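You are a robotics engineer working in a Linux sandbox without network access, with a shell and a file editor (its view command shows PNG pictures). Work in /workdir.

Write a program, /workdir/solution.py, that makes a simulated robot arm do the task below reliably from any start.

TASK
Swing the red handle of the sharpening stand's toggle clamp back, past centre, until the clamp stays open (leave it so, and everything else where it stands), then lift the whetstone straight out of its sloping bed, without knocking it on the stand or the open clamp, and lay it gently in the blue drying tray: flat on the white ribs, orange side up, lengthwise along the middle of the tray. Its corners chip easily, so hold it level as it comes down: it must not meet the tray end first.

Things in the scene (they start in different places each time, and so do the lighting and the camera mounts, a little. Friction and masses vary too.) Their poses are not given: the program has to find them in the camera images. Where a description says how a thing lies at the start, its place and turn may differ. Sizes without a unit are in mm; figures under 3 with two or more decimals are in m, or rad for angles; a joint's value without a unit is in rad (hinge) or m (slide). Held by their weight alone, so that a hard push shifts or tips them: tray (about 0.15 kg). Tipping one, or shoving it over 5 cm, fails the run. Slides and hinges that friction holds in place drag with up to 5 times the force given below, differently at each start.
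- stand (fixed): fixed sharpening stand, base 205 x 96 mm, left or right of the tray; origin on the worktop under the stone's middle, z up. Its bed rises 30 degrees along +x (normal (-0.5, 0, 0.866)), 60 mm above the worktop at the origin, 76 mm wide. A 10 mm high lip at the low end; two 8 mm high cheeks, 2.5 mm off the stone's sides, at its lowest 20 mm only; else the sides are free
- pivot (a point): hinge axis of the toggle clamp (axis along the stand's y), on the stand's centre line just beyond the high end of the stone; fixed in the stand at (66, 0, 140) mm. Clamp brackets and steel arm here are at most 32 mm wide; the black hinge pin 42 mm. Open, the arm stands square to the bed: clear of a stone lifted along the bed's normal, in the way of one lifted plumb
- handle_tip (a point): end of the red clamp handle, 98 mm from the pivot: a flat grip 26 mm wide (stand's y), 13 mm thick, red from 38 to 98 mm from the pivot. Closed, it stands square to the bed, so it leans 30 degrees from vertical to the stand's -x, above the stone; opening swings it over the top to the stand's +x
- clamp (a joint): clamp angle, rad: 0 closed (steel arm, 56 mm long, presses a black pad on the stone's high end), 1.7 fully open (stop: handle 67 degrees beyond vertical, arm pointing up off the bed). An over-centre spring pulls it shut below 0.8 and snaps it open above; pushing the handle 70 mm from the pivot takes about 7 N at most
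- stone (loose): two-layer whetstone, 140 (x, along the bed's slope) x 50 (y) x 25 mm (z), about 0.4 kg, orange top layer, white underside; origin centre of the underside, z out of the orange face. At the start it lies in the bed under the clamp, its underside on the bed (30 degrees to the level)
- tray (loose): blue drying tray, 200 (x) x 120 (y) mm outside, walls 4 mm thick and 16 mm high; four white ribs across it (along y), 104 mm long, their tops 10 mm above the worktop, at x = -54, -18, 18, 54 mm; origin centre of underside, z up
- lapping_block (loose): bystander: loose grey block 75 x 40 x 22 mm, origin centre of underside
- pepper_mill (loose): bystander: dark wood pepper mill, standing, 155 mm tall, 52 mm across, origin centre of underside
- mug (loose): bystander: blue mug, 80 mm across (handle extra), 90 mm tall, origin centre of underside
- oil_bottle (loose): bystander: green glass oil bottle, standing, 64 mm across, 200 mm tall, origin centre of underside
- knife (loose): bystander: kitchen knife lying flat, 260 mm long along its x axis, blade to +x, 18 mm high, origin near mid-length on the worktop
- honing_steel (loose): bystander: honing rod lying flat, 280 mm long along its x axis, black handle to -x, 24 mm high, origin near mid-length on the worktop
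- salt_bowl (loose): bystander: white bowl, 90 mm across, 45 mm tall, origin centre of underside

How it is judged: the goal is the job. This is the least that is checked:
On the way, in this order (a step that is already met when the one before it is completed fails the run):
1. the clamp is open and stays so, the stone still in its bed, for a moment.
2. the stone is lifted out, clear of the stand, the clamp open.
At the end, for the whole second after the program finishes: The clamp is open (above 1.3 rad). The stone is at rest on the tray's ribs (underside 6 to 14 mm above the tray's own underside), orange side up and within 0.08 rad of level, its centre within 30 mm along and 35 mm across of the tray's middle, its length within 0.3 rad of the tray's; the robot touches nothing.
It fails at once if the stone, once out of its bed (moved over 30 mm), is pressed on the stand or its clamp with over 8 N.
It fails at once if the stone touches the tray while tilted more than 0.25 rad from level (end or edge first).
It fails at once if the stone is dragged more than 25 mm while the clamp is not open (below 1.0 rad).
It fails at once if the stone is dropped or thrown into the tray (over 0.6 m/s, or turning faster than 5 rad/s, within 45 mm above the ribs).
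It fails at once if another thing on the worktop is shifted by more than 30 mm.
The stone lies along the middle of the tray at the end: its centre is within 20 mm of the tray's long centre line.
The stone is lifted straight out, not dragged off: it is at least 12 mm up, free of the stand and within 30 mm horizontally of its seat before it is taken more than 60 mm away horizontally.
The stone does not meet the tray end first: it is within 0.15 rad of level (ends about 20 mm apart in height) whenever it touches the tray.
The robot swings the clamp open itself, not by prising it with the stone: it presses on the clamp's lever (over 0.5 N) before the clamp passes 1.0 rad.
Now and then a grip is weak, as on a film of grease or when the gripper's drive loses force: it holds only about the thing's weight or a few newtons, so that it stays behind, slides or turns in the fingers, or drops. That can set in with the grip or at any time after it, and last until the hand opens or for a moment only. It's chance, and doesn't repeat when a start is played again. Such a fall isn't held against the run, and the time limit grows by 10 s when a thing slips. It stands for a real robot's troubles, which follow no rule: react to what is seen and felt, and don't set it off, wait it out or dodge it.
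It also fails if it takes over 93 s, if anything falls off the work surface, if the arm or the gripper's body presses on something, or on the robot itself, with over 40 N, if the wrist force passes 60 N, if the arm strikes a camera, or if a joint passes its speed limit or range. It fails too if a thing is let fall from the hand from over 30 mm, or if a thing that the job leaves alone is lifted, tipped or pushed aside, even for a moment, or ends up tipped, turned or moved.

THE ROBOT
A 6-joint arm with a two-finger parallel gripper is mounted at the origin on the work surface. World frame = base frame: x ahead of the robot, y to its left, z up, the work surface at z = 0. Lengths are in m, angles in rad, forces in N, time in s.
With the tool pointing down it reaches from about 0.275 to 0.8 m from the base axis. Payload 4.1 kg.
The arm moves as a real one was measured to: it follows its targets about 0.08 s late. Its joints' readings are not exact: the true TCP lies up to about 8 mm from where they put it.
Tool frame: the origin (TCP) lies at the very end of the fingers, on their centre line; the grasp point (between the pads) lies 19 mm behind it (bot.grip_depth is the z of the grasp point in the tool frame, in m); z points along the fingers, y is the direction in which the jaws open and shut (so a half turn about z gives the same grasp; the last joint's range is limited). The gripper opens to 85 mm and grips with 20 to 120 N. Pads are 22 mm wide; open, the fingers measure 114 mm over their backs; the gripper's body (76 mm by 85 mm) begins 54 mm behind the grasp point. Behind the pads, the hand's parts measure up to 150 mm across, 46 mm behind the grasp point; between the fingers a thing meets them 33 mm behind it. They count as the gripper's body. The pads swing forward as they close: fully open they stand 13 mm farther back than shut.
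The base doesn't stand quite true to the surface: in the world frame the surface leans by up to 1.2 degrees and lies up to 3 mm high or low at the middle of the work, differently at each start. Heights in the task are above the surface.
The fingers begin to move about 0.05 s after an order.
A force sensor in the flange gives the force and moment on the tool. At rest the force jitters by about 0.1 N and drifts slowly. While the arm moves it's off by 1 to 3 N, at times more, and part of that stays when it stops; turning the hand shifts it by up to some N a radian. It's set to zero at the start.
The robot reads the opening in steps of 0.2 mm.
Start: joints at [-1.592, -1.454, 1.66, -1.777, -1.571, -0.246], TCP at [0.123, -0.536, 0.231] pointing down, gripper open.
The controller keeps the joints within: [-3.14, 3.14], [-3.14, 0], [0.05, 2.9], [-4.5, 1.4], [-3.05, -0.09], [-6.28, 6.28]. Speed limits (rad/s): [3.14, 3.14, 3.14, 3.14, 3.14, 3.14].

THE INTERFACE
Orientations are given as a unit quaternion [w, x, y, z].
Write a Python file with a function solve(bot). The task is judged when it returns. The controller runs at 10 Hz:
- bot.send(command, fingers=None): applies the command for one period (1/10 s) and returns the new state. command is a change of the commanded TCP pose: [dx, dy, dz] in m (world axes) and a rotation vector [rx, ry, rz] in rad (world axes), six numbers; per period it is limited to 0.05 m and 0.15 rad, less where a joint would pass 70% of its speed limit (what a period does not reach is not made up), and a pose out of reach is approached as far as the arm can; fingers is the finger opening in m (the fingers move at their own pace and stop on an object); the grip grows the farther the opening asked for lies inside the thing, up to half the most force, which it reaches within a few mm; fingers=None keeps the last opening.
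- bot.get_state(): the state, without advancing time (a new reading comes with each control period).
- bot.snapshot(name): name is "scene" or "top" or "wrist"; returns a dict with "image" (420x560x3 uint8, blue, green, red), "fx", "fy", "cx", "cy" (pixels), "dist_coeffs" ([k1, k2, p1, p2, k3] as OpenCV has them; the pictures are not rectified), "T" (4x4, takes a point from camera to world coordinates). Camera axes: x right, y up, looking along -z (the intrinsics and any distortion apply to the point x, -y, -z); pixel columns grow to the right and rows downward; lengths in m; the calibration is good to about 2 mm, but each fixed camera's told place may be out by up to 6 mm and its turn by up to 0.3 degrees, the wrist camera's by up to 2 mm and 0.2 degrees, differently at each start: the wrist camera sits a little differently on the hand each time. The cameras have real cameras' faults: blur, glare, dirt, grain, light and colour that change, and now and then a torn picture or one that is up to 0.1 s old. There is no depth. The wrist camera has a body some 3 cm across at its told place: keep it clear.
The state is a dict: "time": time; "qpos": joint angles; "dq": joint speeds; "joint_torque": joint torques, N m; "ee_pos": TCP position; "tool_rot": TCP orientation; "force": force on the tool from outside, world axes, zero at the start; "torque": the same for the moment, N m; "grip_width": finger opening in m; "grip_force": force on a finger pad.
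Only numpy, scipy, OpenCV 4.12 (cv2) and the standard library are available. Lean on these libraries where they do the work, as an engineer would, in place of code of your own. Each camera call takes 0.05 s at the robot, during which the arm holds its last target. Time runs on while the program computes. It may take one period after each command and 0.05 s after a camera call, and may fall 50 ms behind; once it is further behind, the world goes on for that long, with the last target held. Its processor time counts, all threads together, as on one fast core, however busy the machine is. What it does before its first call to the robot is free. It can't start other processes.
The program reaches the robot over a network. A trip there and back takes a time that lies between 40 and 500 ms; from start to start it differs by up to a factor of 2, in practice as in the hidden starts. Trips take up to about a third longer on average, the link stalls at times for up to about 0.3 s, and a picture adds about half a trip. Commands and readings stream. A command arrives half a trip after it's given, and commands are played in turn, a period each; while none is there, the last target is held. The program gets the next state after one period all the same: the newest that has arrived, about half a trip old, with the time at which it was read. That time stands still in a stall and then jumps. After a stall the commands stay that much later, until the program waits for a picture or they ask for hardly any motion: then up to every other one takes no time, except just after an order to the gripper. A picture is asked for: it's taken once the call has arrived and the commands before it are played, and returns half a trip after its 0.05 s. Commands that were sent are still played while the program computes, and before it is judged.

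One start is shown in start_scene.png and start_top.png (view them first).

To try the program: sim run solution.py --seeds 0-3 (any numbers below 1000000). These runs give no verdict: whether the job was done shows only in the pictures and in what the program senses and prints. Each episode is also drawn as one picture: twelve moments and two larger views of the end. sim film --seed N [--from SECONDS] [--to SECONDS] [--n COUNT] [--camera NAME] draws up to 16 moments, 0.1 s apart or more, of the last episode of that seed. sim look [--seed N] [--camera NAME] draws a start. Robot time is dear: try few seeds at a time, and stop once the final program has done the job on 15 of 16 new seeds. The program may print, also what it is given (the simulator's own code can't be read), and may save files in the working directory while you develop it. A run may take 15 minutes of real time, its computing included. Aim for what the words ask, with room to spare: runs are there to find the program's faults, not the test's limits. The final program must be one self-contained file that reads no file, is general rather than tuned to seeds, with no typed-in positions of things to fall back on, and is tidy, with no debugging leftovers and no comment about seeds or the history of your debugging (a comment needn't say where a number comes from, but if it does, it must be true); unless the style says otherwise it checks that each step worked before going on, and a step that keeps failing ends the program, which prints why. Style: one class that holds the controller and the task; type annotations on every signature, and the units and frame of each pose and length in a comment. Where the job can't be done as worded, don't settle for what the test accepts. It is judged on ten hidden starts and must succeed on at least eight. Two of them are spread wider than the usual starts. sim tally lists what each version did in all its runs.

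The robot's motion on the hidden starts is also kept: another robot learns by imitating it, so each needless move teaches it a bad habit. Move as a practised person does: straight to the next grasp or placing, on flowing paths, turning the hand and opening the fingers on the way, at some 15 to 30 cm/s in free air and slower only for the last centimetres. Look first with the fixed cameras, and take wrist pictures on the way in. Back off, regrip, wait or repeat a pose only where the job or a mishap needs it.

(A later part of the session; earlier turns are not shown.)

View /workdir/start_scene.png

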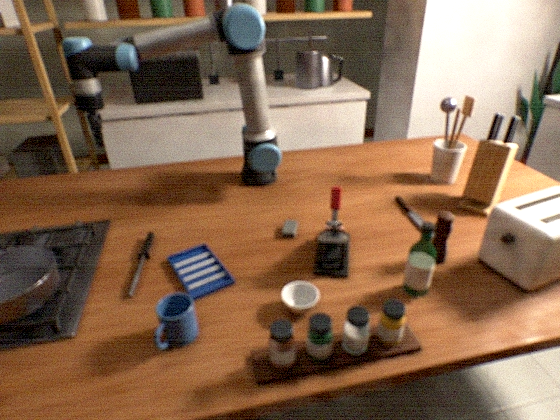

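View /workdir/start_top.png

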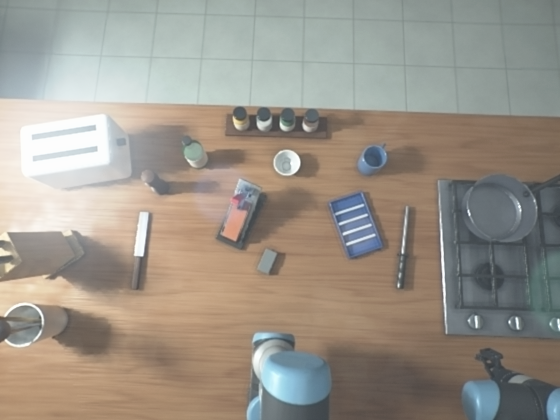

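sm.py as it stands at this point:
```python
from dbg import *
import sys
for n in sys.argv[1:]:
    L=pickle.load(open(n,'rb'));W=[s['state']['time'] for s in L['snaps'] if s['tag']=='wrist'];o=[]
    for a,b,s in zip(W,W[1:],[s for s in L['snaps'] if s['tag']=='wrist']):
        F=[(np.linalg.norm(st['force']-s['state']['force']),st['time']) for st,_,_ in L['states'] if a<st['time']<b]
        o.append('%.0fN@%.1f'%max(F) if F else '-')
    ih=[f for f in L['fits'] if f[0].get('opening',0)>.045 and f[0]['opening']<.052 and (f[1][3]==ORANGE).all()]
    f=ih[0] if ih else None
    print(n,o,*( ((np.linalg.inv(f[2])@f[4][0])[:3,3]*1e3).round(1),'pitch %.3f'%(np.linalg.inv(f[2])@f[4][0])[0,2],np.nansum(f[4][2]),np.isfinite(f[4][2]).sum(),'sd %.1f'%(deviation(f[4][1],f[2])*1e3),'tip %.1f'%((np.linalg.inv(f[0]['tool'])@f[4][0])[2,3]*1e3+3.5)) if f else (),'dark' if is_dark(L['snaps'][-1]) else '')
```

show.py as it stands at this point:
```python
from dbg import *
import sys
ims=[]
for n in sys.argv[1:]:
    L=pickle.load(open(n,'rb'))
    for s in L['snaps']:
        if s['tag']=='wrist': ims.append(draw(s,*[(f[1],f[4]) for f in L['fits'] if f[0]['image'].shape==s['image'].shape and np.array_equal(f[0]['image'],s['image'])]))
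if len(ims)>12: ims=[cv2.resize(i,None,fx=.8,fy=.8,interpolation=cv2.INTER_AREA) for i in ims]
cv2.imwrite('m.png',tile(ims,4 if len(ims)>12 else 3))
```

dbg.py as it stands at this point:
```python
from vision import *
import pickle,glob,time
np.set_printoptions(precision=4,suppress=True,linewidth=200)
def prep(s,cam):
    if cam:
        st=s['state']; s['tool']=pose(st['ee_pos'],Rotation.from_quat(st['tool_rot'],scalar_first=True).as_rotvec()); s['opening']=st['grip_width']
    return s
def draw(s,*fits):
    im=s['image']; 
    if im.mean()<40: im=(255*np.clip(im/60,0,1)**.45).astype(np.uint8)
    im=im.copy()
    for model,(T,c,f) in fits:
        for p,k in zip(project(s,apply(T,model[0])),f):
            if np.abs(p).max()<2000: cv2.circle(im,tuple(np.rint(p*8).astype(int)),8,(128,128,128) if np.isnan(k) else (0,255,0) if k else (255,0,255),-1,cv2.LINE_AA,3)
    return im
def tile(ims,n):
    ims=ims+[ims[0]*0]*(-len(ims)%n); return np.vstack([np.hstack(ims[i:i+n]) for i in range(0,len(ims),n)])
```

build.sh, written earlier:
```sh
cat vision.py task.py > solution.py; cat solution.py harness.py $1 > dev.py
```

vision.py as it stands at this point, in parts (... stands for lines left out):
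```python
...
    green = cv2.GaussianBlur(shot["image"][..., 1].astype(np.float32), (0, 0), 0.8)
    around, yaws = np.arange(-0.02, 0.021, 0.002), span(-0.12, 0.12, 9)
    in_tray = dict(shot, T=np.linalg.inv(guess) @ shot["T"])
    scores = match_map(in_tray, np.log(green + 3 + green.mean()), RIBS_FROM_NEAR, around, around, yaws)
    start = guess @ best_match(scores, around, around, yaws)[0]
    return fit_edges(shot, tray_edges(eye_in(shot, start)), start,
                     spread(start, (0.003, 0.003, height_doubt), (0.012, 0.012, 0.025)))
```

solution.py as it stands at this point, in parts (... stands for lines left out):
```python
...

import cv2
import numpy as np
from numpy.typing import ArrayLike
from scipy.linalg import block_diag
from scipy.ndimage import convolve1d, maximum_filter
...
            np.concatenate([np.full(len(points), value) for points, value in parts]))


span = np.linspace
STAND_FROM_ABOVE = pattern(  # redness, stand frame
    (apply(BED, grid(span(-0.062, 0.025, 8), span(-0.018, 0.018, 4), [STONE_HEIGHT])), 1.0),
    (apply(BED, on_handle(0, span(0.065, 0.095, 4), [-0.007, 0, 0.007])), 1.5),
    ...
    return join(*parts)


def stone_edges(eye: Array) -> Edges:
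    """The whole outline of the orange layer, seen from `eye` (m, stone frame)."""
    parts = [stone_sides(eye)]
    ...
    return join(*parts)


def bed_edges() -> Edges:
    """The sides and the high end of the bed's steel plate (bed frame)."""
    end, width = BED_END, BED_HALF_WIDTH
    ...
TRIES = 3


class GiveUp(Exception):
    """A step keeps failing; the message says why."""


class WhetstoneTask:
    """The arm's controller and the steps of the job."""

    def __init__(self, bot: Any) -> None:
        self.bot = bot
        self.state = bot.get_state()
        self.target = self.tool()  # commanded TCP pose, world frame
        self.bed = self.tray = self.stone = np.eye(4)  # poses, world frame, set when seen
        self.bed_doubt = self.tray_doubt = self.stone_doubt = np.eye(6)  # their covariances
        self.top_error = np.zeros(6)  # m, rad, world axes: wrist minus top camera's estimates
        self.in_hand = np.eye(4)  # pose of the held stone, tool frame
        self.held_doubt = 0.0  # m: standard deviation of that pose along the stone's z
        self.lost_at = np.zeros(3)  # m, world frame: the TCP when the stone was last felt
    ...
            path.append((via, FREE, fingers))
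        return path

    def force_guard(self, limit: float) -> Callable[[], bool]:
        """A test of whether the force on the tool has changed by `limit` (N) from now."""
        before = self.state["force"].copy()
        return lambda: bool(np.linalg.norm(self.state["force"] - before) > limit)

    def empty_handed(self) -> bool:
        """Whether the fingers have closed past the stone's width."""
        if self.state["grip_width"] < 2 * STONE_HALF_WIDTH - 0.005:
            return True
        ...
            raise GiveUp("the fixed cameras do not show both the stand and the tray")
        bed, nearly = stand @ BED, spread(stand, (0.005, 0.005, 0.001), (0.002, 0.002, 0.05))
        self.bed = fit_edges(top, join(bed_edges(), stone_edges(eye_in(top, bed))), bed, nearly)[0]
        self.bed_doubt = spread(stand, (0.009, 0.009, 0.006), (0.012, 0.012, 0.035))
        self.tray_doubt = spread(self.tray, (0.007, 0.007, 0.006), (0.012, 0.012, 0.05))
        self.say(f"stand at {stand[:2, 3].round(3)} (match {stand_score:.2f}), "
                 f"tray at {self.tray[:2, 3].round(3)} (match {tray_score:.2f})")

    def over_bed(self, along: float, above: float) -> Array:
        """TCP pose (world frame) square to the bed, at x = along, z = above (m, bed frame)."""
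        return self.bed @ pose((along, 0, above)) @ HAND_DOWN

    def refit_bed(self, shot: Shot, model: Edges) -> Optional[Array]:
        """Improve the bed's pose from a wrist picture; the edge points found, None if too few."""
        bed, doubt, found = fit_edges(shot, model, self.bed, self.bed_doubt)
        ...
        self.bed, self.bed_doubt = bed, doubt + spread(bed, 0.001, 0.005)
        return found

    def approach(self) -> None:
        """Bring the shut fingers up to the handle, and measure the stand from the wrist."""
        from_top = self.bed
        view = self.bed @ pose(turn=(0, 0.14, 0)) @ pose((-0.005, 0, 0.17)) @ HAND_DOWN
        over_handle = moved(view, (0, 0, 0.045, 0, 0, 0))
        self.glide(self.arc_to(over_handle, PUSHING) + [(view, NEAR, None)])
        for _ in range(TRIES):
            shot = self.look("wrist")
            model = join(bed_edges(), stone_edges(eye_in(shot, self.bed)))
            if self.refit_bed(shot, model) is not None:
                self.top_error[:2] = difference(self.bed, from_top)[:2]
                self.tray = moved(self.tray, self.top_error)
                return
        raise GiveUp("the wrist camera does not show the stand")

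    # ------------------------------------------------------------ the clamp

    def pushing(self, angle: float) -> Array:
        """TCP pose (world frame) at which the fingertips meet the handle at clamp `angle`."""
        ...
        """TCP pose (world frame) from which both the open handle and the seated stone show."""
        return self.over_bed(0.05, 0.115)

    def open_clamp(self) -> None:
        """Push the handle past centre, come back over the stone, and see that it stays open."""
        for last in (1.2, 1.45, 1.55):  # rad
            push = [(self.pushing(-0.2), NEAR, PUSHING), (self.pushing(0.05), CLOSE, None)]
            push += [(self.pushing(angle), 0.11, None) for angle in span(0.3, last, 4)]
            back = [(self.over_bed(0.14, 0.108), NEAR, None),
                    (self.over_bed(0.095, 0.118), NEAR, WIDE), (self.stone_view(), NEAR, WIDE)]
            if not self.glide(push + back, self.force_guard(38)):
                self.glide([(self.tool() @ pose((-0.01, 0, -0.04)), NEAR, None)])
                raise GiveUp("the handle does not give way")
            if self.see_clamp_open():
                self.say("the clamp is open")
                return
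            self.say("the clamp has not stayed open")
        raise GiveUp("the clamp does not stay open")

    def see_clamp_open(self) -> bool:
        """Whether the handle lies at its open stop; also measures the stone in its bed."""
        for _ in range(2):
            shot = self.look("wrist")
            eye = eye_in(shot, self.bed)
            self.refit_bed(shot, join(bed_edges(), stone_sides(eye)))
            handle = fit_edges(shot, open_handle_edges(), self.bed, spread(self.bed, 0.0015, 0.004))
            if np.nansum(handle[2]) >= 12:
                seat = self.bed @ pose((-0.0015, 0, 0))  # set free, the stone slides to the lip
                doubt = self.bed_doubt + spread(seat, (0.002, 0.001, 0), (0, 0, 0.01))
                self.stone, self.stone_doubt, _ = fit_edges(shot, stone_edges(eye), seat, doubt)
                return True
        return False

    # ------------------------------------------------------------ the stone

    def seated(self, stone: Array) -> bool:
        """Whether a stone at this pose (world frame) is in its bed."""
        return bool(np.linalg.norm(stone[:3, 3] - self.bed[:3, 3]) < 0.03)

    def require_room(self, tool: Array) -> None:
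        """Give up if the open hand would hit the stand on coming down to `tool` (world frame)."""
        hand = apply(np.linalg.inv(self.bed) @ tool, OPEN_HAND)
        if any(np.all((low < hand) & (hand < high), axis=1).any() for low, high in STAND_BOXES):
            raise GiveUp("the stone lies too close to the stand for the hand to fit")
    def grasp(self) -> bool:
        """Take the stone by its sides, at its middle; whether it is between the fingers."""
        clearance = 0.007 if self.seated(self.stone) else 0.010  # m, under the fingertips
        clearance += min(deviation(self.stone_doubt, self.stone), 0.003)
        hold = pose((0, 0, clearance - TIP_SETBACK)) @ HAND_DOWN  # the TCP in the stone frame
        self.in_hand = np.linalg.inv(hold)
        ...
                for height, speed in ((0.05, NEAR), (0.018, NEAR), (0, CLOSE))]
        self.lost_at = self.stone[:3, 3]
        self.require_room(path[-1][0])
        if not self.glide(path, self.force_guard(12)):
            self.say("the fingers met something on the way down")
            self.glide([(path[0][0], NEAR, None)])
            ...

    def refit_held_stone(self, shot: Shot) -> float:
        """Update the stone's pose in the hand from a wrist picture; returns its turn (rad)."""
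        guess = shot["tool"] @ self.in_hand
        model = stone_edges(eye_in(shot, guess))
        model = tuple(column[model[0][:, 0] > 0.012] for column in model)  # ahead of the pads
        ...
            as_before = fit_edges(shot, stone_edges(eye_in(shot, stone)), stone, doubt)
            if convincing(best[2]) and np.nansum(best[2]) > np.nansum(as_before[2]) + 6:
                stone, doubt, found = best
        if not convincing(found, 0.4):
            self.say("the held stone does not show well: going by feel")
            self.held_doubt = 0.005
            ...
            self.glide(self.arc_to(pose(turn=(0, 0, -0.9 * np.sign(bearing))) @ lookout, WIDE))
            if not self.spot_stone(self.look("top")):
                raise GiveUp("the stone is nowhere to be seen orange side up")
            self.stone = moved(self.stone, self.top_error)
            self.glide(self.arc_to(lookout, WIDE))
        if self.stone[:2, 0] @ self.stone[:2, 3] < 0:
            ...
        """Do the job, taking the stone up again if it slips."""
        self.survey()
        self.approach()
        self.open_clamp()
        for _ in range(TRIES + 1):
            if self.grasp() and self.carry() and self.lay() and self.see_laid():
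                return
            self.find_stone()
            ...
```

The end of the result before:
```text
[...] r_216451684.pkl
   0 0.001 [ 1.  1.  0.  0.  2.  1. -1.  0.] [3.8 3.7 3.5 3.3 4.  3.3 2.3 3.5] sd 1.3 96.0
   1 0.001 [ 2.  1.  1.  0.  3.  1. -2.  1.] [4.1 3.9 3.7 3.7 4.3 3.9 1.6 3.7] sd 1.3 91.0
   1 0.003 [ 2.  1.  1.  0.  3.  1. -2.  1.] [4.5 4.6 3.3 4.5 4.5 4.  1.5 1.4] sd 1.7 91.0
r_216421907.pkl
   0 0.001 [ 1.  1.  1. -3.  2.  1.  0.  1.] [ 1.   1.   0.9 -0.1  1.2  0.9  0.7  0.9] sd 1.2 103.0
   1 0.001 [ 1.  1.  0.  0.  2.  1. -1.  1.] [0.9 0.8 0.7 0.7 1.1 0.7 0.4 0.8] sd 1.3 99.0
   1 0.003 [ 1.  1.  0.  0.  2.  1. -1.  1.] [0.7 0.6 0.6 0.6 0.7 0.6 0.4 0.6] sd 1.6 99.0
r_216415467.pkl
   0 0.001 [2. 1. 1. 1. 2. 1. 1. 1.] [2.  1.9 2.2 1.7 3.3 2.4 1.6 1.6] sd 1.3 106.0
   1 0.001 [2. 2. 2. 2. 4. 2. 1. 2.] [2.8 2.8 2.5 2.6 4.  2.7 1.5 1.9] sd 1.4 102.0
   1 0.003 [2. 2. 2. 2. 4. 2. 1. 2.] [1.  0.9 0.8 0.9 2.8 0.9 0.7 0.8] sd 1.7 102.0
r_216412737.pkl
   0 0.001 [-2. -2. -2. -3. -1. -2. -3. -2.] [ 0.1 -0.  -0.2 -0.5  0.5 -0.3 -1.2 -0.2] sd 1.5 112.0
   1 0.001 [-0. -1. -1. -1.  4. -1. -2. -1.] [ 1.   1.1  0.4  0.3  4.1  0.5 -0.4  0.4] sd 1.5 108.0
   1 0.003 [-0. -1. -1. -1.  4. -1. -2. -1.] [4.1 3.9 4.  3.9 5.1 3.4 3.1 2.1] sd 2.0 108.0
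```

```bash
cd /workdir; python3 - <<'E'
s=open('vision.py').read()
def rep(a,b):
    global s
    assert a in s,a
    s=s.replace(a,b)
a=s.index("def stone_edges");b=s.index("def bed_edges")
s=s[:a]+'''def stone_end(eye: Array, side: int) -> Edges:
    """The end at +x or -x (`side`) of that outline, seen from `eye` (m, stone frame)."""
    x = side * STONE_HALF_LENGTH
    z = LAYER_HEIGHT if side * eye[0] > STONE_HALF_LENGTH else STONE_HEIGHT
    return edge((x, -STONE_HALF_WIDTH, z), (x, STONE_HALF_WIDTH, z), (-side, 0, 0), ORANGE)


def stone_edges(eye: Array) -> Edges:
    """The whole outline of the orange layer, seen from `eye` (m, stone frame)."""
    return join(stone_sides(eye), stone_end(eye, -1), stone_end(eye, 1))


'''+s[b:]
rep('''    scores = match_map(in_tray, np.log(green + 3 + green.mean()), RIBS_FROM_NEAR, around, around, yaws)
''','''    brightness = np.log(green + 3 + green.mean())
    scores = match_map(in_tray, brightness, RIBS_FROM_NEAR, around, around, yaws)
''')
rep("span = np.linspace\n","")
rep("from numpy.typing","from numpy import linspace\nfrom numpy.typing")
import re
s=re.sub(r'\bspan\(','linspace(',s)
open('vision.py','w').write(s)
s=open('task.py').read()
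s=re.sub(r'\bspan\(','linspace(',s)
rep('''class GiveUp(Exception):
    """A step keeps failing; the message says why."""


''','')
s=s.replace("GiveUp","RuntimeError")
rep('''    """The arm's controller and the steps of the job."""''','''    """The arm's controller and the steps of the job.

    A step that keeps failing raises a RuntimeError that says why.
    """''')
a=s.index("    def refit_bed");b=s.index("    def approach")
s=s[:a]+'''    def refit_bed(self, shot: Shot, model: Edges) -> bool:
        """Improve the bed's pose from a wrist picture; whether enough of `model` shows in it."""
        bed, doubt, found = fit_edges(shot, model, self.bed, self.bed_doubt)
        enough, drift = (20, 0.003) if is_dark(shot) else (70, 0.0015)  # edge points, m
        if np.nansum(found) < enough:
            return False
        self.bed, self.bed_doubt = bed, doubt + spread(bed, drift, 0.005)
        return True

'''+s[b:]
rep('''            model = join(bed_edges(), stone_edges(eye_in(shot, self.bed)))
            if self.refit_bed(shot, model) is not None:''','''            eye = eye_in(shot, self.bed)  # the clamp hides the stone's high end
            if self.refit_bed(shot, join(bed_edges(), stone_sides(eye), stone_end(eye, -1))):''')
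a=s.index("    def open_clamp");b=s.index("    # ------------------------------------------------------------ the stone")
s=s[:a]+'''    def open_clamp(self) -> None:
        """Push the handle past centre, come back over the stone, and see that it stays open."""
        def jammed() -> bool:
            felt.append(float(np.linalg.norm(self.state["force"] - free)))
            return felt[-1] > 38

        for last in (1.2, 1.45, 1.55):  # rad: how far to follow the handle
            free, felt = self.state["force"].copy(), []  # N
            push = [(self.pushing(-0.2), NEAR, PUSHING), (self.pushing(0.05), CLOSE, None)]
            push += [(self.pushing(angle), 0.11, None) for angle in linspace(0.3, last, 4)]
            back = [(self.over_bed(0.14, 0.108), NEAR, None),
                    (self.over_bed(0.095, 0.118), NEAR, WIDE), (self.stone_view(), NEAR, WIDE)]
            if not self.glide(push + back, jammed):
                self.glide([(self.tool() @ pose((-0.01, 0, -0.04)), NEAR, None)])
                raise RuntimeError("the handle does not give way")
            if self.see_clamp_open(gave_way=max(felt) > 6):
                self.say("the clamp is open")
                return
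            self.say("the clamp has not stayed open")
        raise RuntimeError("the clamp does not stay open")

    def see_clamp_open(self, gave_way: bool) -> bool:
        """Whether the handle lies at its open stop; also measures the stone in its bed.

        If the picture is too dark to show the handle, it counts that it was felt to give way.
        """
        for _ in range(2):
            shot = self.look("wrist")
            eye = eye_in(shot, self.bed)
            self.refit_bed(shot, join(bed_edges(), stone_sides(eye)))
            handle = fit_edges(shot, open_handle_edges(), self.bed, spread(self.bed, 0.002, 0.004))
            if np.nansum(handle[2]) >= 12 or (gave_way and is_dark(shot)):
                seat = self.bed @ pose((-0.0015, 0, 0))  # set free, the stone slides to the lip
                doubt = self.bed_doubt + spread(seat, (0.002, 0.001, 0), (0, 0, 0.01))
                self.stone, self.stone_doubt, _ = fit_edges(shot, stone_edges(eye), seat, doubt)
                return True
        return False

'''+s[b:]
a=s.index("    def force_guard");b=s.index("    def empty_handed")
s=s[:a]+s[b:]
rep('''        if not self.glide(path, self.force_guard(12)):''','''        free = self.state["force"].copy()  # N
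        if not self.glide(path, lambda: bool(np.linalg.norm(self.state["force"] - free) > 12)):''')
rep('''        """Whether the fingers have closed past the stone's width."""''','''        """Whether the fingers have closed past the stone's width; keeps lost_at up to date."""''')
open('task.py','w').write(s)
E
sed -i 's/GiveUp/RuntimeError/' harness.py; sh build.sh; awk 'length>100{print FILENAME":"FNR": "$0}' solution.py; python3 -m pyflakes solution.py 2>&1 | head
for s in $(seq 200 299); do p=$(sim look --seed $s --camera wrist | awk '{print $2}'); mv $p looks/wrist_$s.png; done; python3 -c "
import cv2,numpy as np
r=sorted((round(float(cv2.imread(f'looks/wrist_{i}.png').mean()),2),i) for i in list(range(200,300))+[1,5,21,22]);print(r[:20],r[-3:])"
```

```text
solution.py:113:     (grid([-0.088, -0.072, -0.036, 0, 0.036, 0.072, 0.088], linspace(-0.05, 0.05, 5), [0.005]), -1.0),
solution.py:717:                                         spread(guess, (0.003, 0.002, 0.0025), (0.004, 0.015, 0.004)))
solution.py:719:             starts = [guess @ pose((0, 0, -0.005), (0, pitch, 0)) for pitch in linspace(-0.6, 0.6, 7)]
solution.py:796:         self.say(f"stone, from the tray's middle: {1000 * x:+.0f} mm along, {1000 * y:+.0f} mm across, "
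solution.py:816:             if self.refit_stone(shot, due, spread(due, (0.005, 0.005, 0.002), (0.015, 0.015, 0.04))):
solution.py:819:             ribs = apply(self.tray, grid(RIB_PLACES[1:], [-0.04, -0.012, 0.012, 0.04], [RIB_HEIGHT]))
[(0.06, 204), (0.08, 230), (0.1, 231), (0.1, 243), (0.11, 216), (0.13, 239), (0.13, 249), (0.15, 208), (0.15, 298), (0.16, 5), (0.17, 22), (0.18, 259), (0.23, 246), (0.3, 250), (0.33, 212), (0.34, 1), (0.38, 227), (0.38, 263), (0.44, 283), (0.45, 21)] [(130.66, 271), (136.89, 213), (157.04, 214)]
```

```bash
cd /workdir; sim run dev.py --seeds 204,230,231,243,216,214 | grep -v "drawn" | tee out.txt; python3 sm.py $(grep -o 'data/.*pkl' out.txt); python3 show.py $(grep -o 'data/.*pkl' out.txt)
```

View /workdir/m.png

```text
seed 204: ran (25.97 s, 0.96 s of it while the program computed)
  peaks (forces smoothed over 0.04 s; joint_speed as a share of its limit): {'wrist_N': 15.86, 'joint_speed': 0.31}
  printed:
      0.7 s  stand at [0.555 0.205] (match 0.80), tray at [ 0.515 -0.24 ] (match 0.97)
      9.0 s  the clamp is open
     12.0 s  the stone is not where it should be: looking for it
     22.9 s  touched down -4.3 mm from where due
     24.4 s  stone, from the tray's middle: +3 mm along, +1 mm across, 8 mm up, turned 0.01 rad, tilted 0.01 rad
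     24.4 s  done
    data/r_218188347.pkl
seed 230: ran (7.5 s, 0.44 s of it while the program computed)
  peaks (forces smoothed over 0.04 s; joint_speed as a share of its limit): {'wrist_N': 1.58, 'joint_speed': 0.19}
  printed:
      0.9 s  stand at [ 0.46 -0.24] (match 0.82), tray at [0.425 0.135] (match 0.96)
      6.0 s  STOPPED the wrist camera does not show the stand
    data/r_218137230.pkl
seed 231: ran (21.42 s, 0.79 s of it while the program computed)
  peaks (forces smoothed over 0.04 s; joint_speed as a share of its limit): {'wrist_N': 18.47, 'joint_speed': 0.39}
  printed:
      0.8 s  stand at [ 0.49 -0.21] (match 0.91), tray at [0.49  0.225] (match 0.97)
      7.2 s  the clamp is open
     11.8 s  the held stone does not show well: going by feel
     18.3 s  touched down -2.9 mm from where due
     19.9 s  stone, from the tray's middle: -0 mm along, -2 mm across, 8 mm up, turned 0.01 rad, tilted 0.01 rad
     19.9 s  done
    data/r_218161095.pkl
seed 243: ran (19.02 s, 0.65 s of it while the program computed)
  peaks (forces smoothed over 0.04 s; joint_speed as a share of its limit): {'wrist_N': 16.05, 'joint_speed': 0.33}
  printed:
      0.8 s  stand at [ 0.52  -0.105] (match 0.90), tray at [0.545 0.345] (match 0.91)
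      8.0 s  the clamp is open
     15.8 s  touched down -0.4 mm from where due
     17.5 s  stone, from the tray's middle: -2 mm along, +1 mm across, 9 mm up, turned 0.01 rad, tilted 0.01 rad
     17.5 s  done
    data/r_218157884.pkl
seed 216: ran (19.32 s, 0.67 s of it while the program computed)
  peaks (forces smoothed over 0.04 s; joint_speed as a share of its limit): {'wrist_N': 18.5, 'joint_speed': 0.4}
  printed:
      0.7 s  stand at [0.44 0.26] (match 0.87), tray at [ 0.42  -0.125] (match 0.95)
      8.9 s  the clamp is open
     16.2 s  touched down -0.5 mm from where due
     17.8 s  stone, from the tray's middle: -1 mm along, +2 mm across, 8 mm up, turned 0.02 rad, tilted 0.00 rad
     17.8 s  done
    data/r_218177071.pkl
seed 214: ran (23.97 s, 0.92 s of it while the program computed)
  peaks (forces smoothed over 0.04 s; joint_speed as a share of its limit): {'wrist_N': 28.01, 'joint_speed': 0.25}
  printed:
      0.9 s  stand at [0.435 0.1  ] (match 0.92), tray at [ 0.47 -0.27] (match 0.98)
      8.9 s  the clamp is open
     11.4 s  the grip is weak (32 N): gripping again
     20.6 s  touched down -3.7 mm from where due
     22.4 s  stone, from the tray's middle: +1 mm along, +0 mm across, 11 mm up, turned 0.01 rad, tilted 0.00 rad
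     22.4 s  done
    data/r_218208619.pkl
6 run
data/r_218188347.pkl ['14N@7.2', '9N@11.2', '12N@15.5', '9N@23.1'] [ 0.2  0.7 -1.4] pitch 0.005 24.0 42 sd 1.2 tip 10.0 dark
data/r_218137230.pkl ['-', '-'] dark
data/r_218161095.pkl ['13N@5.3', '19N@9.3', '9N@18.5'] [5.6 0.1 2.2] pitch 0.000 8.0 42 sd 1.2 tip 6.5 dark
data/r_218157884.pkl ['14N@6.1', '19N@10.1', '13N@16.0'] [-1.8 -1.5  2. ] pitch -0.002 40.0 40 sd 1.0 tip 8.0 dark
data/r_218177071.pkl ['15N@7.0', '15N@11.2', '21N@16.4'] [-0.8 -0.5  2.6] pitch -0.004 37.0 42 sd 1.0 tip 7.4 dark
data/r_218208619.pkl ['13N@6.8', '45N@12.7', '16N@20.9'] [ 1.2 -1.2 -0.2] pitch -0.002 28.0 42 sd 1.1 tip 8.3
```

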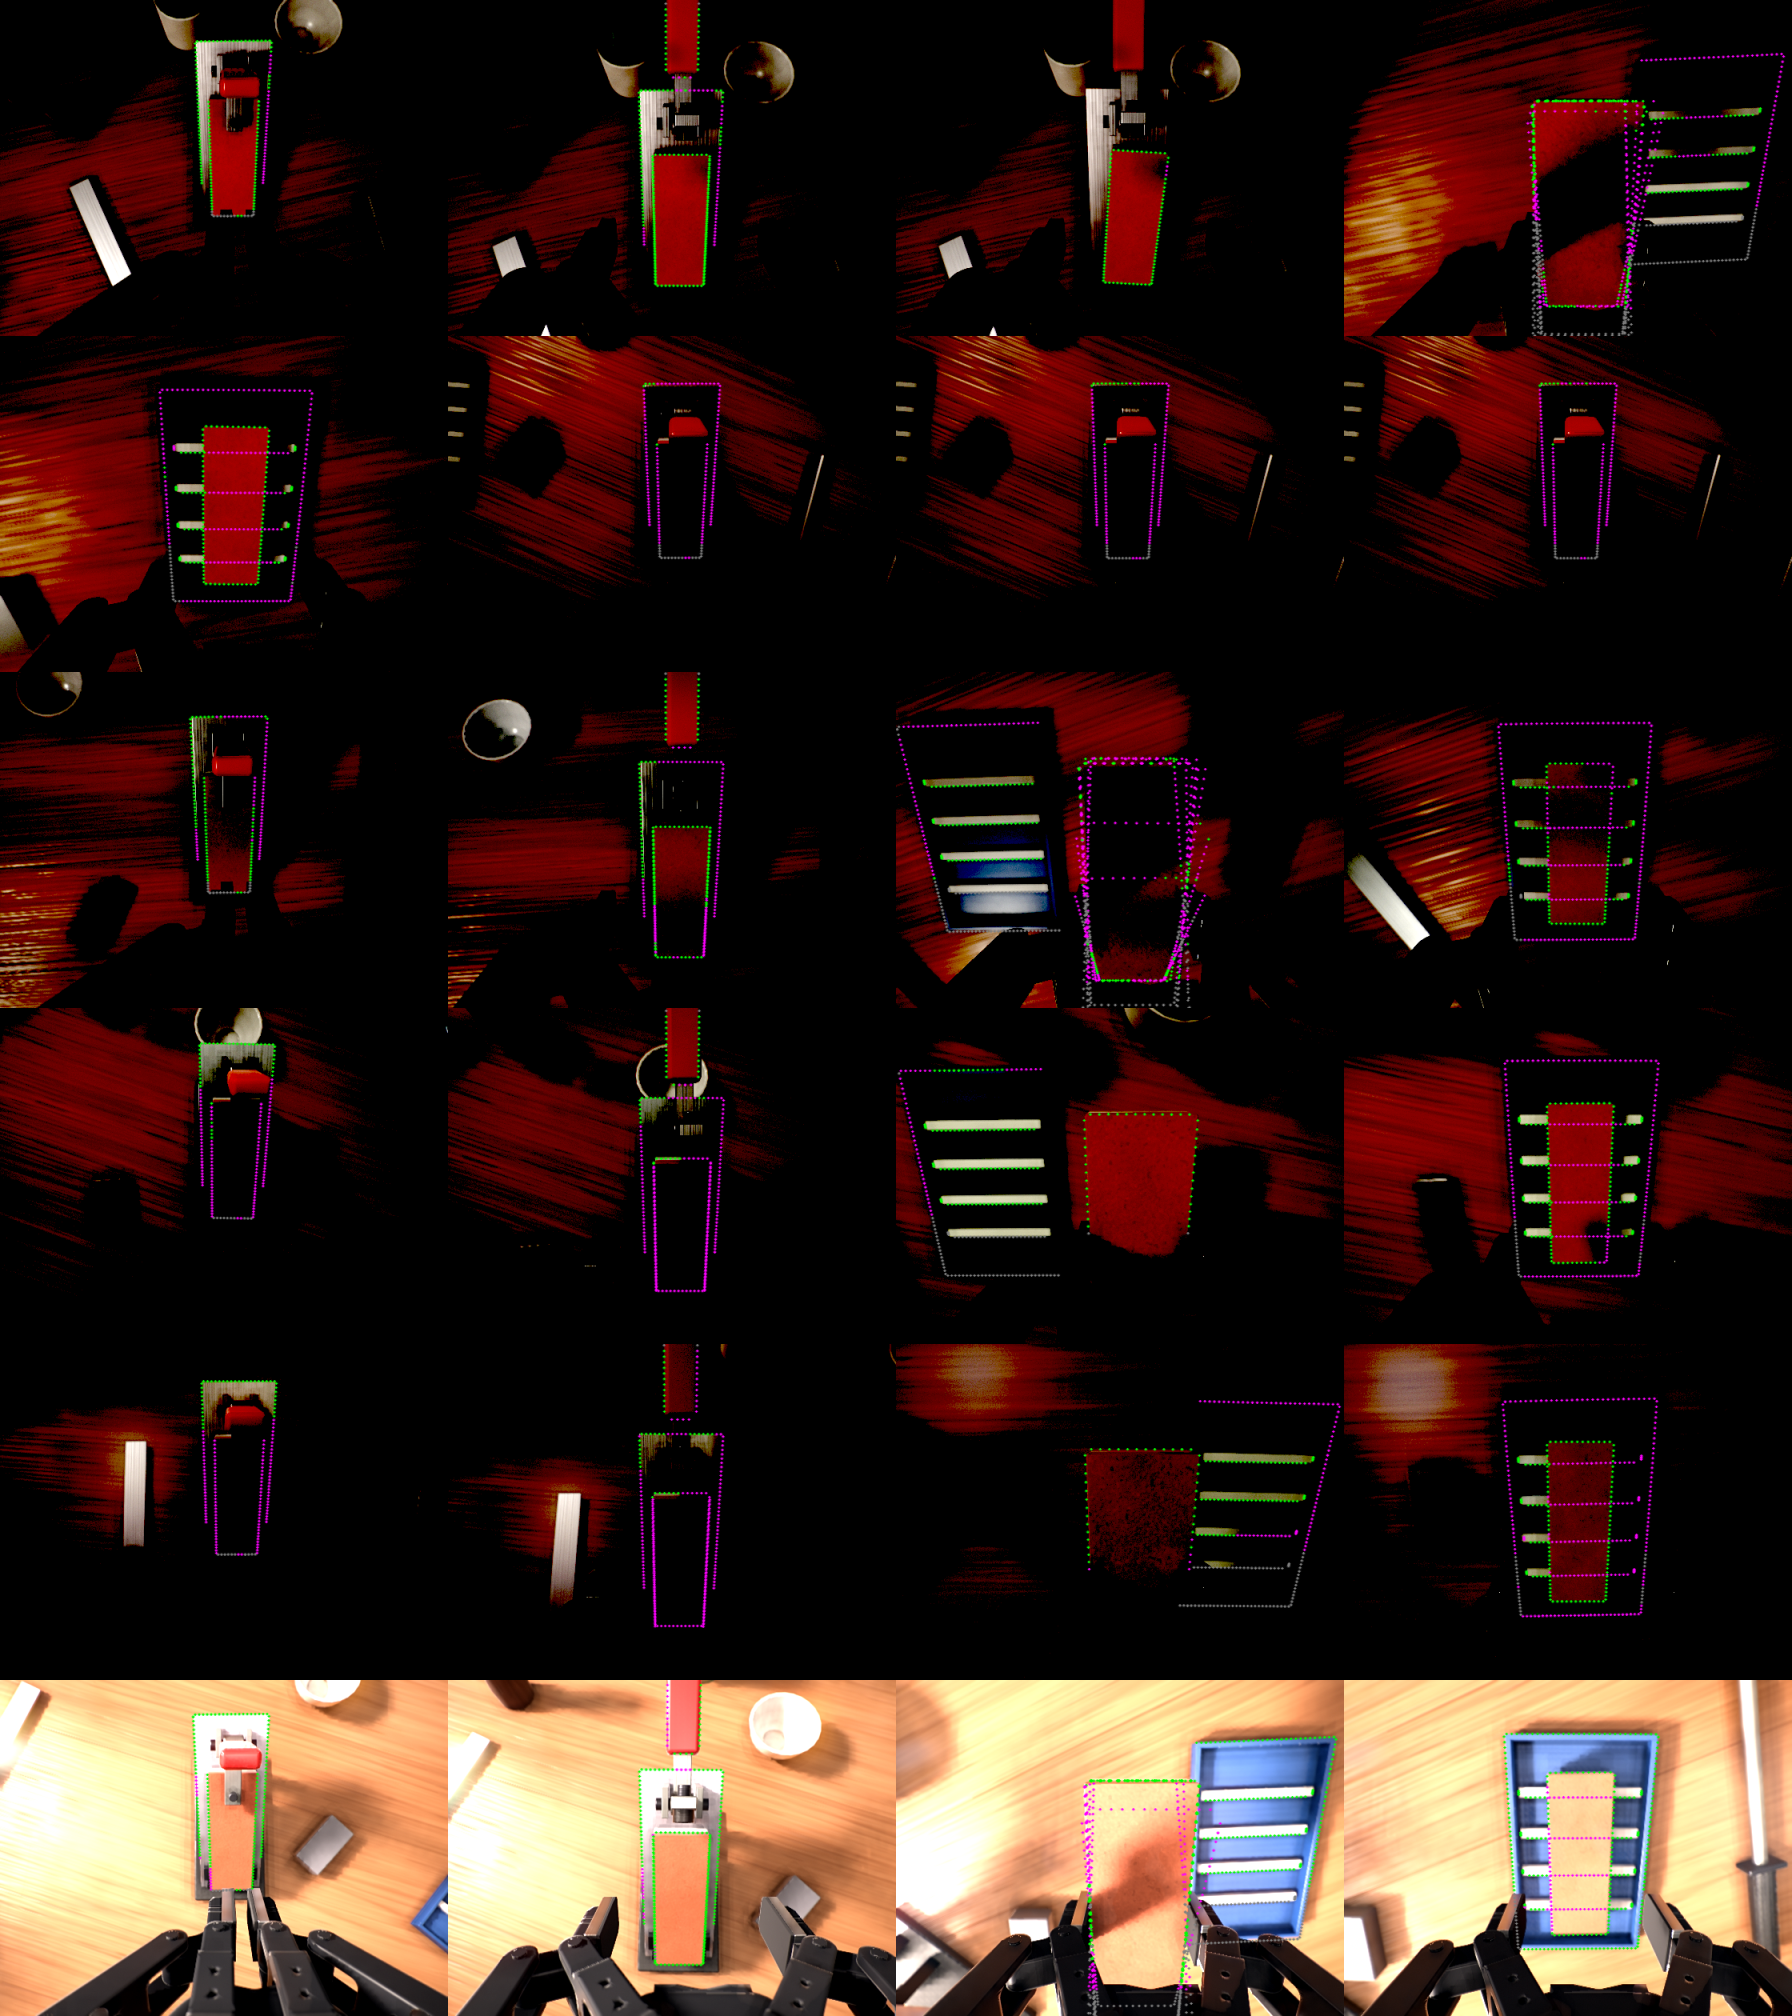

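```bash
cd /workdir; python3 - <<'E'
s=open('task.py').read()
def rep(a,b):
    global s
    assert a in s,a
    s=s.replace(a,b)
a=s.index("        from_top = self.bed\n");b=s.index("    # ------------------------------------------------------------ the clamp")
s=s[:a]+'''        view = self.bed @ pose(turn=(0, 0.14, 0)) @ pose((-0.005, 0, 0.17)) @ HAND_DOWN
        over_handle = moved(view, (0, 0, 0.045, 0, 0, 0))
        self.glide(self.arc_to(over_handle, PUSHING) + [(view, NEAR, None)])
        for _ in range(TRIES):
            shot = self.look("wrist")
            eye = eye_in(shot, self.bed)  # the clamp hides the stone's high end
            if self.refit_bed(shot, join(bed_edges(), stone_sides(eye), stone_end(eye, -1))):
                return
            if is_dark(shot):  # the handle is wide enough to be pushed without this picture
                self.say("the stand is too dark to see from the wrist: going by the top camera")
                return
        raise RuntimeError("the wrist camera does not show the stand")

'''+s[b:]
rep("        self.top_error = np.zeros(6)  # m, rad, world axes: wrist minus top camera's estimates\n","        self.bed_from_top = np.zeros(3)  # m, world frame: where the top camera puts the bed\n")
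rep("        self.bed_doubt = spread(stand,","        self.bed_from_top = self.bed[:3, 3].copy()\n        self.bed_doubt = spread(stand,")
rep('''    def over_bed(''','''    def corrected(self, from_top: Array) -> Array:
        """A pose (world frame) from the top camera, less the error it showed at the stand."""
        return moved(from_top, np.r_[(self.bed[:3, 3] - self.bed_from_top)[:2], 0, 0, 0, 0])

    def over_bed(''')
rep("self.stone = moved(self.stone, self.top_error)","self.stone = self.corrected(self.stone)")
rep("        self.open_clamp()\n","        self.open_clamp()\n        self.tray = self.corrected(self.tray)\n")
rep('''            self.refit_bed(shot, join(bed_edges(), stone_sides(eye)))
''','''            fixed = join(bed_edges(), stone_sides(eye))
            if not (self.refit_bed(shot, fixed)
                    or self.refit_bed(shot, join(fixed, open_handle_edges()))):
                continue
''')
rep('''        raise RuntimeError("the clamp does not stay open")''','''        raise RuntimeError("the clamp is not seen to stay open")''')
rep('self.say("the clamp has not stayed open")','self.say("the clamp is not seen to be open")')
rep("min(deviation(self.stone_doubt, self.stone), 0.003)","min(deviation(self.stone_doubt, self.stone), 0.005)")
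a=s.index('''        guess = shot["tool"] @ self.in_hand''');b=s.index("        if not convincing(found, 0.4)")
s=s[:a]+'''        def fit(start: Array, shift: ArrayLike, pitch: float) -> Fit:  # deviations in m and rad
            model = stone_edges(eye_in(shot, start))
            ahead_of_pads = tuple(column[model[0][:, 0] > 0.012] for column in model)
            return fit_edges(shot, ahead_of_pads, start, spread(start, shift, (0.005, pitch, 0.005)))

        guess = shot["tool"] @ self.in_hand
        stone, doubt, found = fit(guess, (0.003, 0.002, 0.0025), 0.015)
        if np.nansum(found) < 0.85 * len(found):  # it may have slid or turned
            slipped = max((fit(guess @ pose((0, 0, -0.005), (0, turn, 0)), (0.01, 0.002, 0.006), 0.1)
                           for turn in linspace(-0.6, 0.6, 7)), key=lambda f: np.nansum(f[2]))
            if convincing(slipped[2], 0.7) and np.nansum(slipped[2]) > np.nansum(found) + 5:
                stone, doubt, found = slipped
'''+s[b:]
rep('''        self.say(f"stone, from the tray's middle: {1000 * x:+.0f} mm along, {1000 * y:+.0f} mm across, "
                 f"{1000 * z:.0f} mm up, turned {skew:.2f} rad, "''','''        self.say(f"stone, from the tray's middle: {1000 * x:+.0f} mm along, "
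                 f"{1000 * y:+.0f} mm across, {1000 * z:.0f} mm up, turned {skew:.2f} rad, "''')
rep('''            if self.refit_stone(shot, due, spread(due, (0.005, 0.005, 0.002), (0.015, 0.015, 0.04))):
''','''            doubt = spread(due, (0.005, 0.005, 0.002), (0.015, 0.015, 0.04))
            if self.refit_stone(shot, due, doubt):
''')
rep('''            ribs = apply(self.tray, grid(RIB_PLACES[1:], [-0.04, -0.012, 0.012, 0.04], [RIB_HEIGHT]))
            green = sample(shot["image"][..., 1], project(shot, ribs.reshape(3, 4, 3))).mean(0)
            if is_dark(shot) and green[1:3].max() < 0.5 * green[[0, 3]].min():''','''            ribs = apply(due, grid(RIB_PLACES, [-0.04, -0.012, 0.012, 0.04], [0])).reshape(4, 4, 3)
            green = sample(shot["image"][..., 1], project(shot, ribs)).mean(0)
            if is_dark(shot) and green[1:3].max() < 0.3 * green[[0, 3]].max():''')
open('task.py','w').write(s)
s=open('vision.py').read()
rep("    (grid([-0.088, -0.072, -0.036, 0, 0.036, 0.072, 0.088], linspace(-0.05, 0.05, 5), [0.005]), -1.0),","    (grid([-0.088, *linspace(-0.072, 0.072, 5), 0.088], linspace(-0.05, 0.05, 5), [0.005]), -1.0),")
open('vision.py','w').write(s)
E
sh build.sh;  awk 'length>100{print FNR": "$0}' solution.py
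cat > t12.py <<'E'
from dbg import *
import solution as S
for n in sorted(glob.glob('data/r_21[7-9]*')):
    L=pickle.load(open(n,'rb'));ih=[f for f in L['fits'] if .045<f[0].get('opening',0)<.052 and (f[1][3]==ORANGE).all()]
    if not ih: continue
    f=ih[0];t=S.WhetstoneTask.__new__(S.WhetstoneTask);t.state={'time':0};t.in_hand=np.linalg.inv(f[0]['tool'])@f[2];r=t.refit_held_stone(f[0]);print(n[7:16],'%.2f %.1f'%(r,t.held_doubt*1e3),end=' | ')
E
python3 t12.py; echo; sim run dev.py --seeds 230,239,249,208 | grep -v "drawn" | tee out.txt; python3 sm.py $(grep -o 'data/.*pkl' out.txt); python3 show.py $(grep -o 'data/.*pkl' out.txt)
```

View /workdir/m.png

```text
724:             return fit_edges(shot, ahead_of_pads, start, spread(start, shift, (0.005, pitch, 0.005)))
729:             slipped = max((fit(guess @ pose((0, 0, -0.005), (0, turn, 0)), (0.01, 0.002, 0.006), 0.1)
217008399 0.01 0.8 | 217015531 0.01 0.8 | 217023812 0.20 1.4 | 217037358 0.00 1.2 | 217044337 0.00 0.8 | 217168647 0.00 0.8 | 217169460 0.00 0.8 | 217180788 0.00 0.9 | 217200078 0.00 0.8 | 217210575 0.32 1.1 | 217214025 0.00 1.1 | 217312021 0.00 0.8 | 217317487 0.00 1.0 | 217325499 0.00 0.8 | 217353571 0.00 1.0 | 218157884 0.00 1.0 |   0.0 s  the held stone does not show well: going by feel
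218161095 0.00 5.0 | 218177071 0.00 1.0 | 218188347 0.00 1.2 | 218208619 0.00 1.1 | 
seed 230: ran (25.27 s, 0.68 s of it while the program computed)
  peaks (forces smoothed over 0.04 s; joint_speed as a share of its limit): {'wrist_N': 48.43, 'joint_speed': 0.19}
  printed:
      0.9 s  stand at [ 0.46 -0.24] (match 0.82), tray at [0.425 0.135] (match 0.96)
      4.7 s  the stand is too dark to see from the wrist: going by the top camera
      8.2 s  the clamp is open
     10.5 s  the fingers closed on nothing
     10.5 s  the stone is not where it should be: looking for it
     14.3 s  the fingers closed on nothing
     14.3 s  the stone is not where it should be: looking for it
     18.1 s  the fingers closed on nothing
     18.1 s  the stone is not where it should be: looking for it
     22.1 s  the fingers closed on nothing
     22.1 s  the stone is not where it should be: looking for it
     23.8 s  STOPPED the stone keeps slipping
    data/r_218318478.pkl
seed 239: ran (19.41 s, 0.63 s of it while the program computed)
  peaks (forces smoothed over 0.04 s; joint_speed as a share of its limit): {'wrist_N': 16.86, 'joint_speed': 0.34}
  printed:
      0.7 s  stand at [0.51 0.15] (match 0.87), tray at [ 0.58  -0.255] (match 0.97)
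      8.4 s  the clamp is open
     16.3 s  touched down -0.8 mm from where due
     17.9 s  stone, from the tray's middle: +2 mm along, -1 mm across, 9 mm up, turned 0.00 rad, tilted 0.01 rad
     17.9 s  done
    data/r_218315090.pkl
seed 249: ran (18.8 s, 0.7 s of it while the program computed)
  peaks (forces smoothed over 0.04 s; joint_speed as a share of its limit): {'wrist_N': 13.04, 'joint_speed': 0.39}
  printed:
      0.7 s  stand at [ 0.62 -0.2 ] (match 0.93), tray at [0.625 0.21 ] (match 0.95)
      7.5 s  the clamp is open
     15.7 s  touched down -2.5 mm from where due
     17.3 s  stone, from the tray's middle: -2 mm along, -0 mm across, 9 mm up, turned 0.00 rad, tilted 0.01 rad
     17.3 s  done
    data/r_218314336.pkl
seed 208: ran (20.97 s, 0.67 s of it while the program computed)
  peaks (forces smoothed over 0.04 s; joint_speed as a share of its limit): {'wrist_N': 14.46, 'joint_speed': 0.38}
  printed:
      0.9 s  stand at [0.63 0.16] (match 0.94), tray at [ 0.625 -0.235] (match 0.95)
      9.2 s  the clamp is open
     17.7 s  touched down -1.4 mm from where due
     19.4 s  stone, from the tray's middle: +2 mm along, -3 mm across, 9 mm up, turned 0.00 rad, tilted 0.01 rad
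     19.4 s  done
    data/r_218321398.pkl
4 run
data/r_218318478.pkl ['11N@5.9', '36N@10.5', '50N@14.3', '47N@18.2', '48N@22.1'] dark
data/r_218315090.pkl ['12N@6.7', '13N@11.0', '9N@16.5'] [ 1.1 -0.2  0.8] pitch -0.000 37.0 42 sd 1.0 tip 7.7 dark
data/r_218314336.pkl ['12N@5.5', '50N@9.5', '11N@15.9'] [ 2.1 -0.4 -0.4] pitch 0.003 25.0 42 sd 1.1 tip 8.9 dark
data/r_218321398.pkl ['12N@7.3', '18N@11.5', '12N@18.0'] [ 1.8 -0.9  0.1] pitch 0.004 40.0 42 sd 1.0 tip 8.5 dark
```

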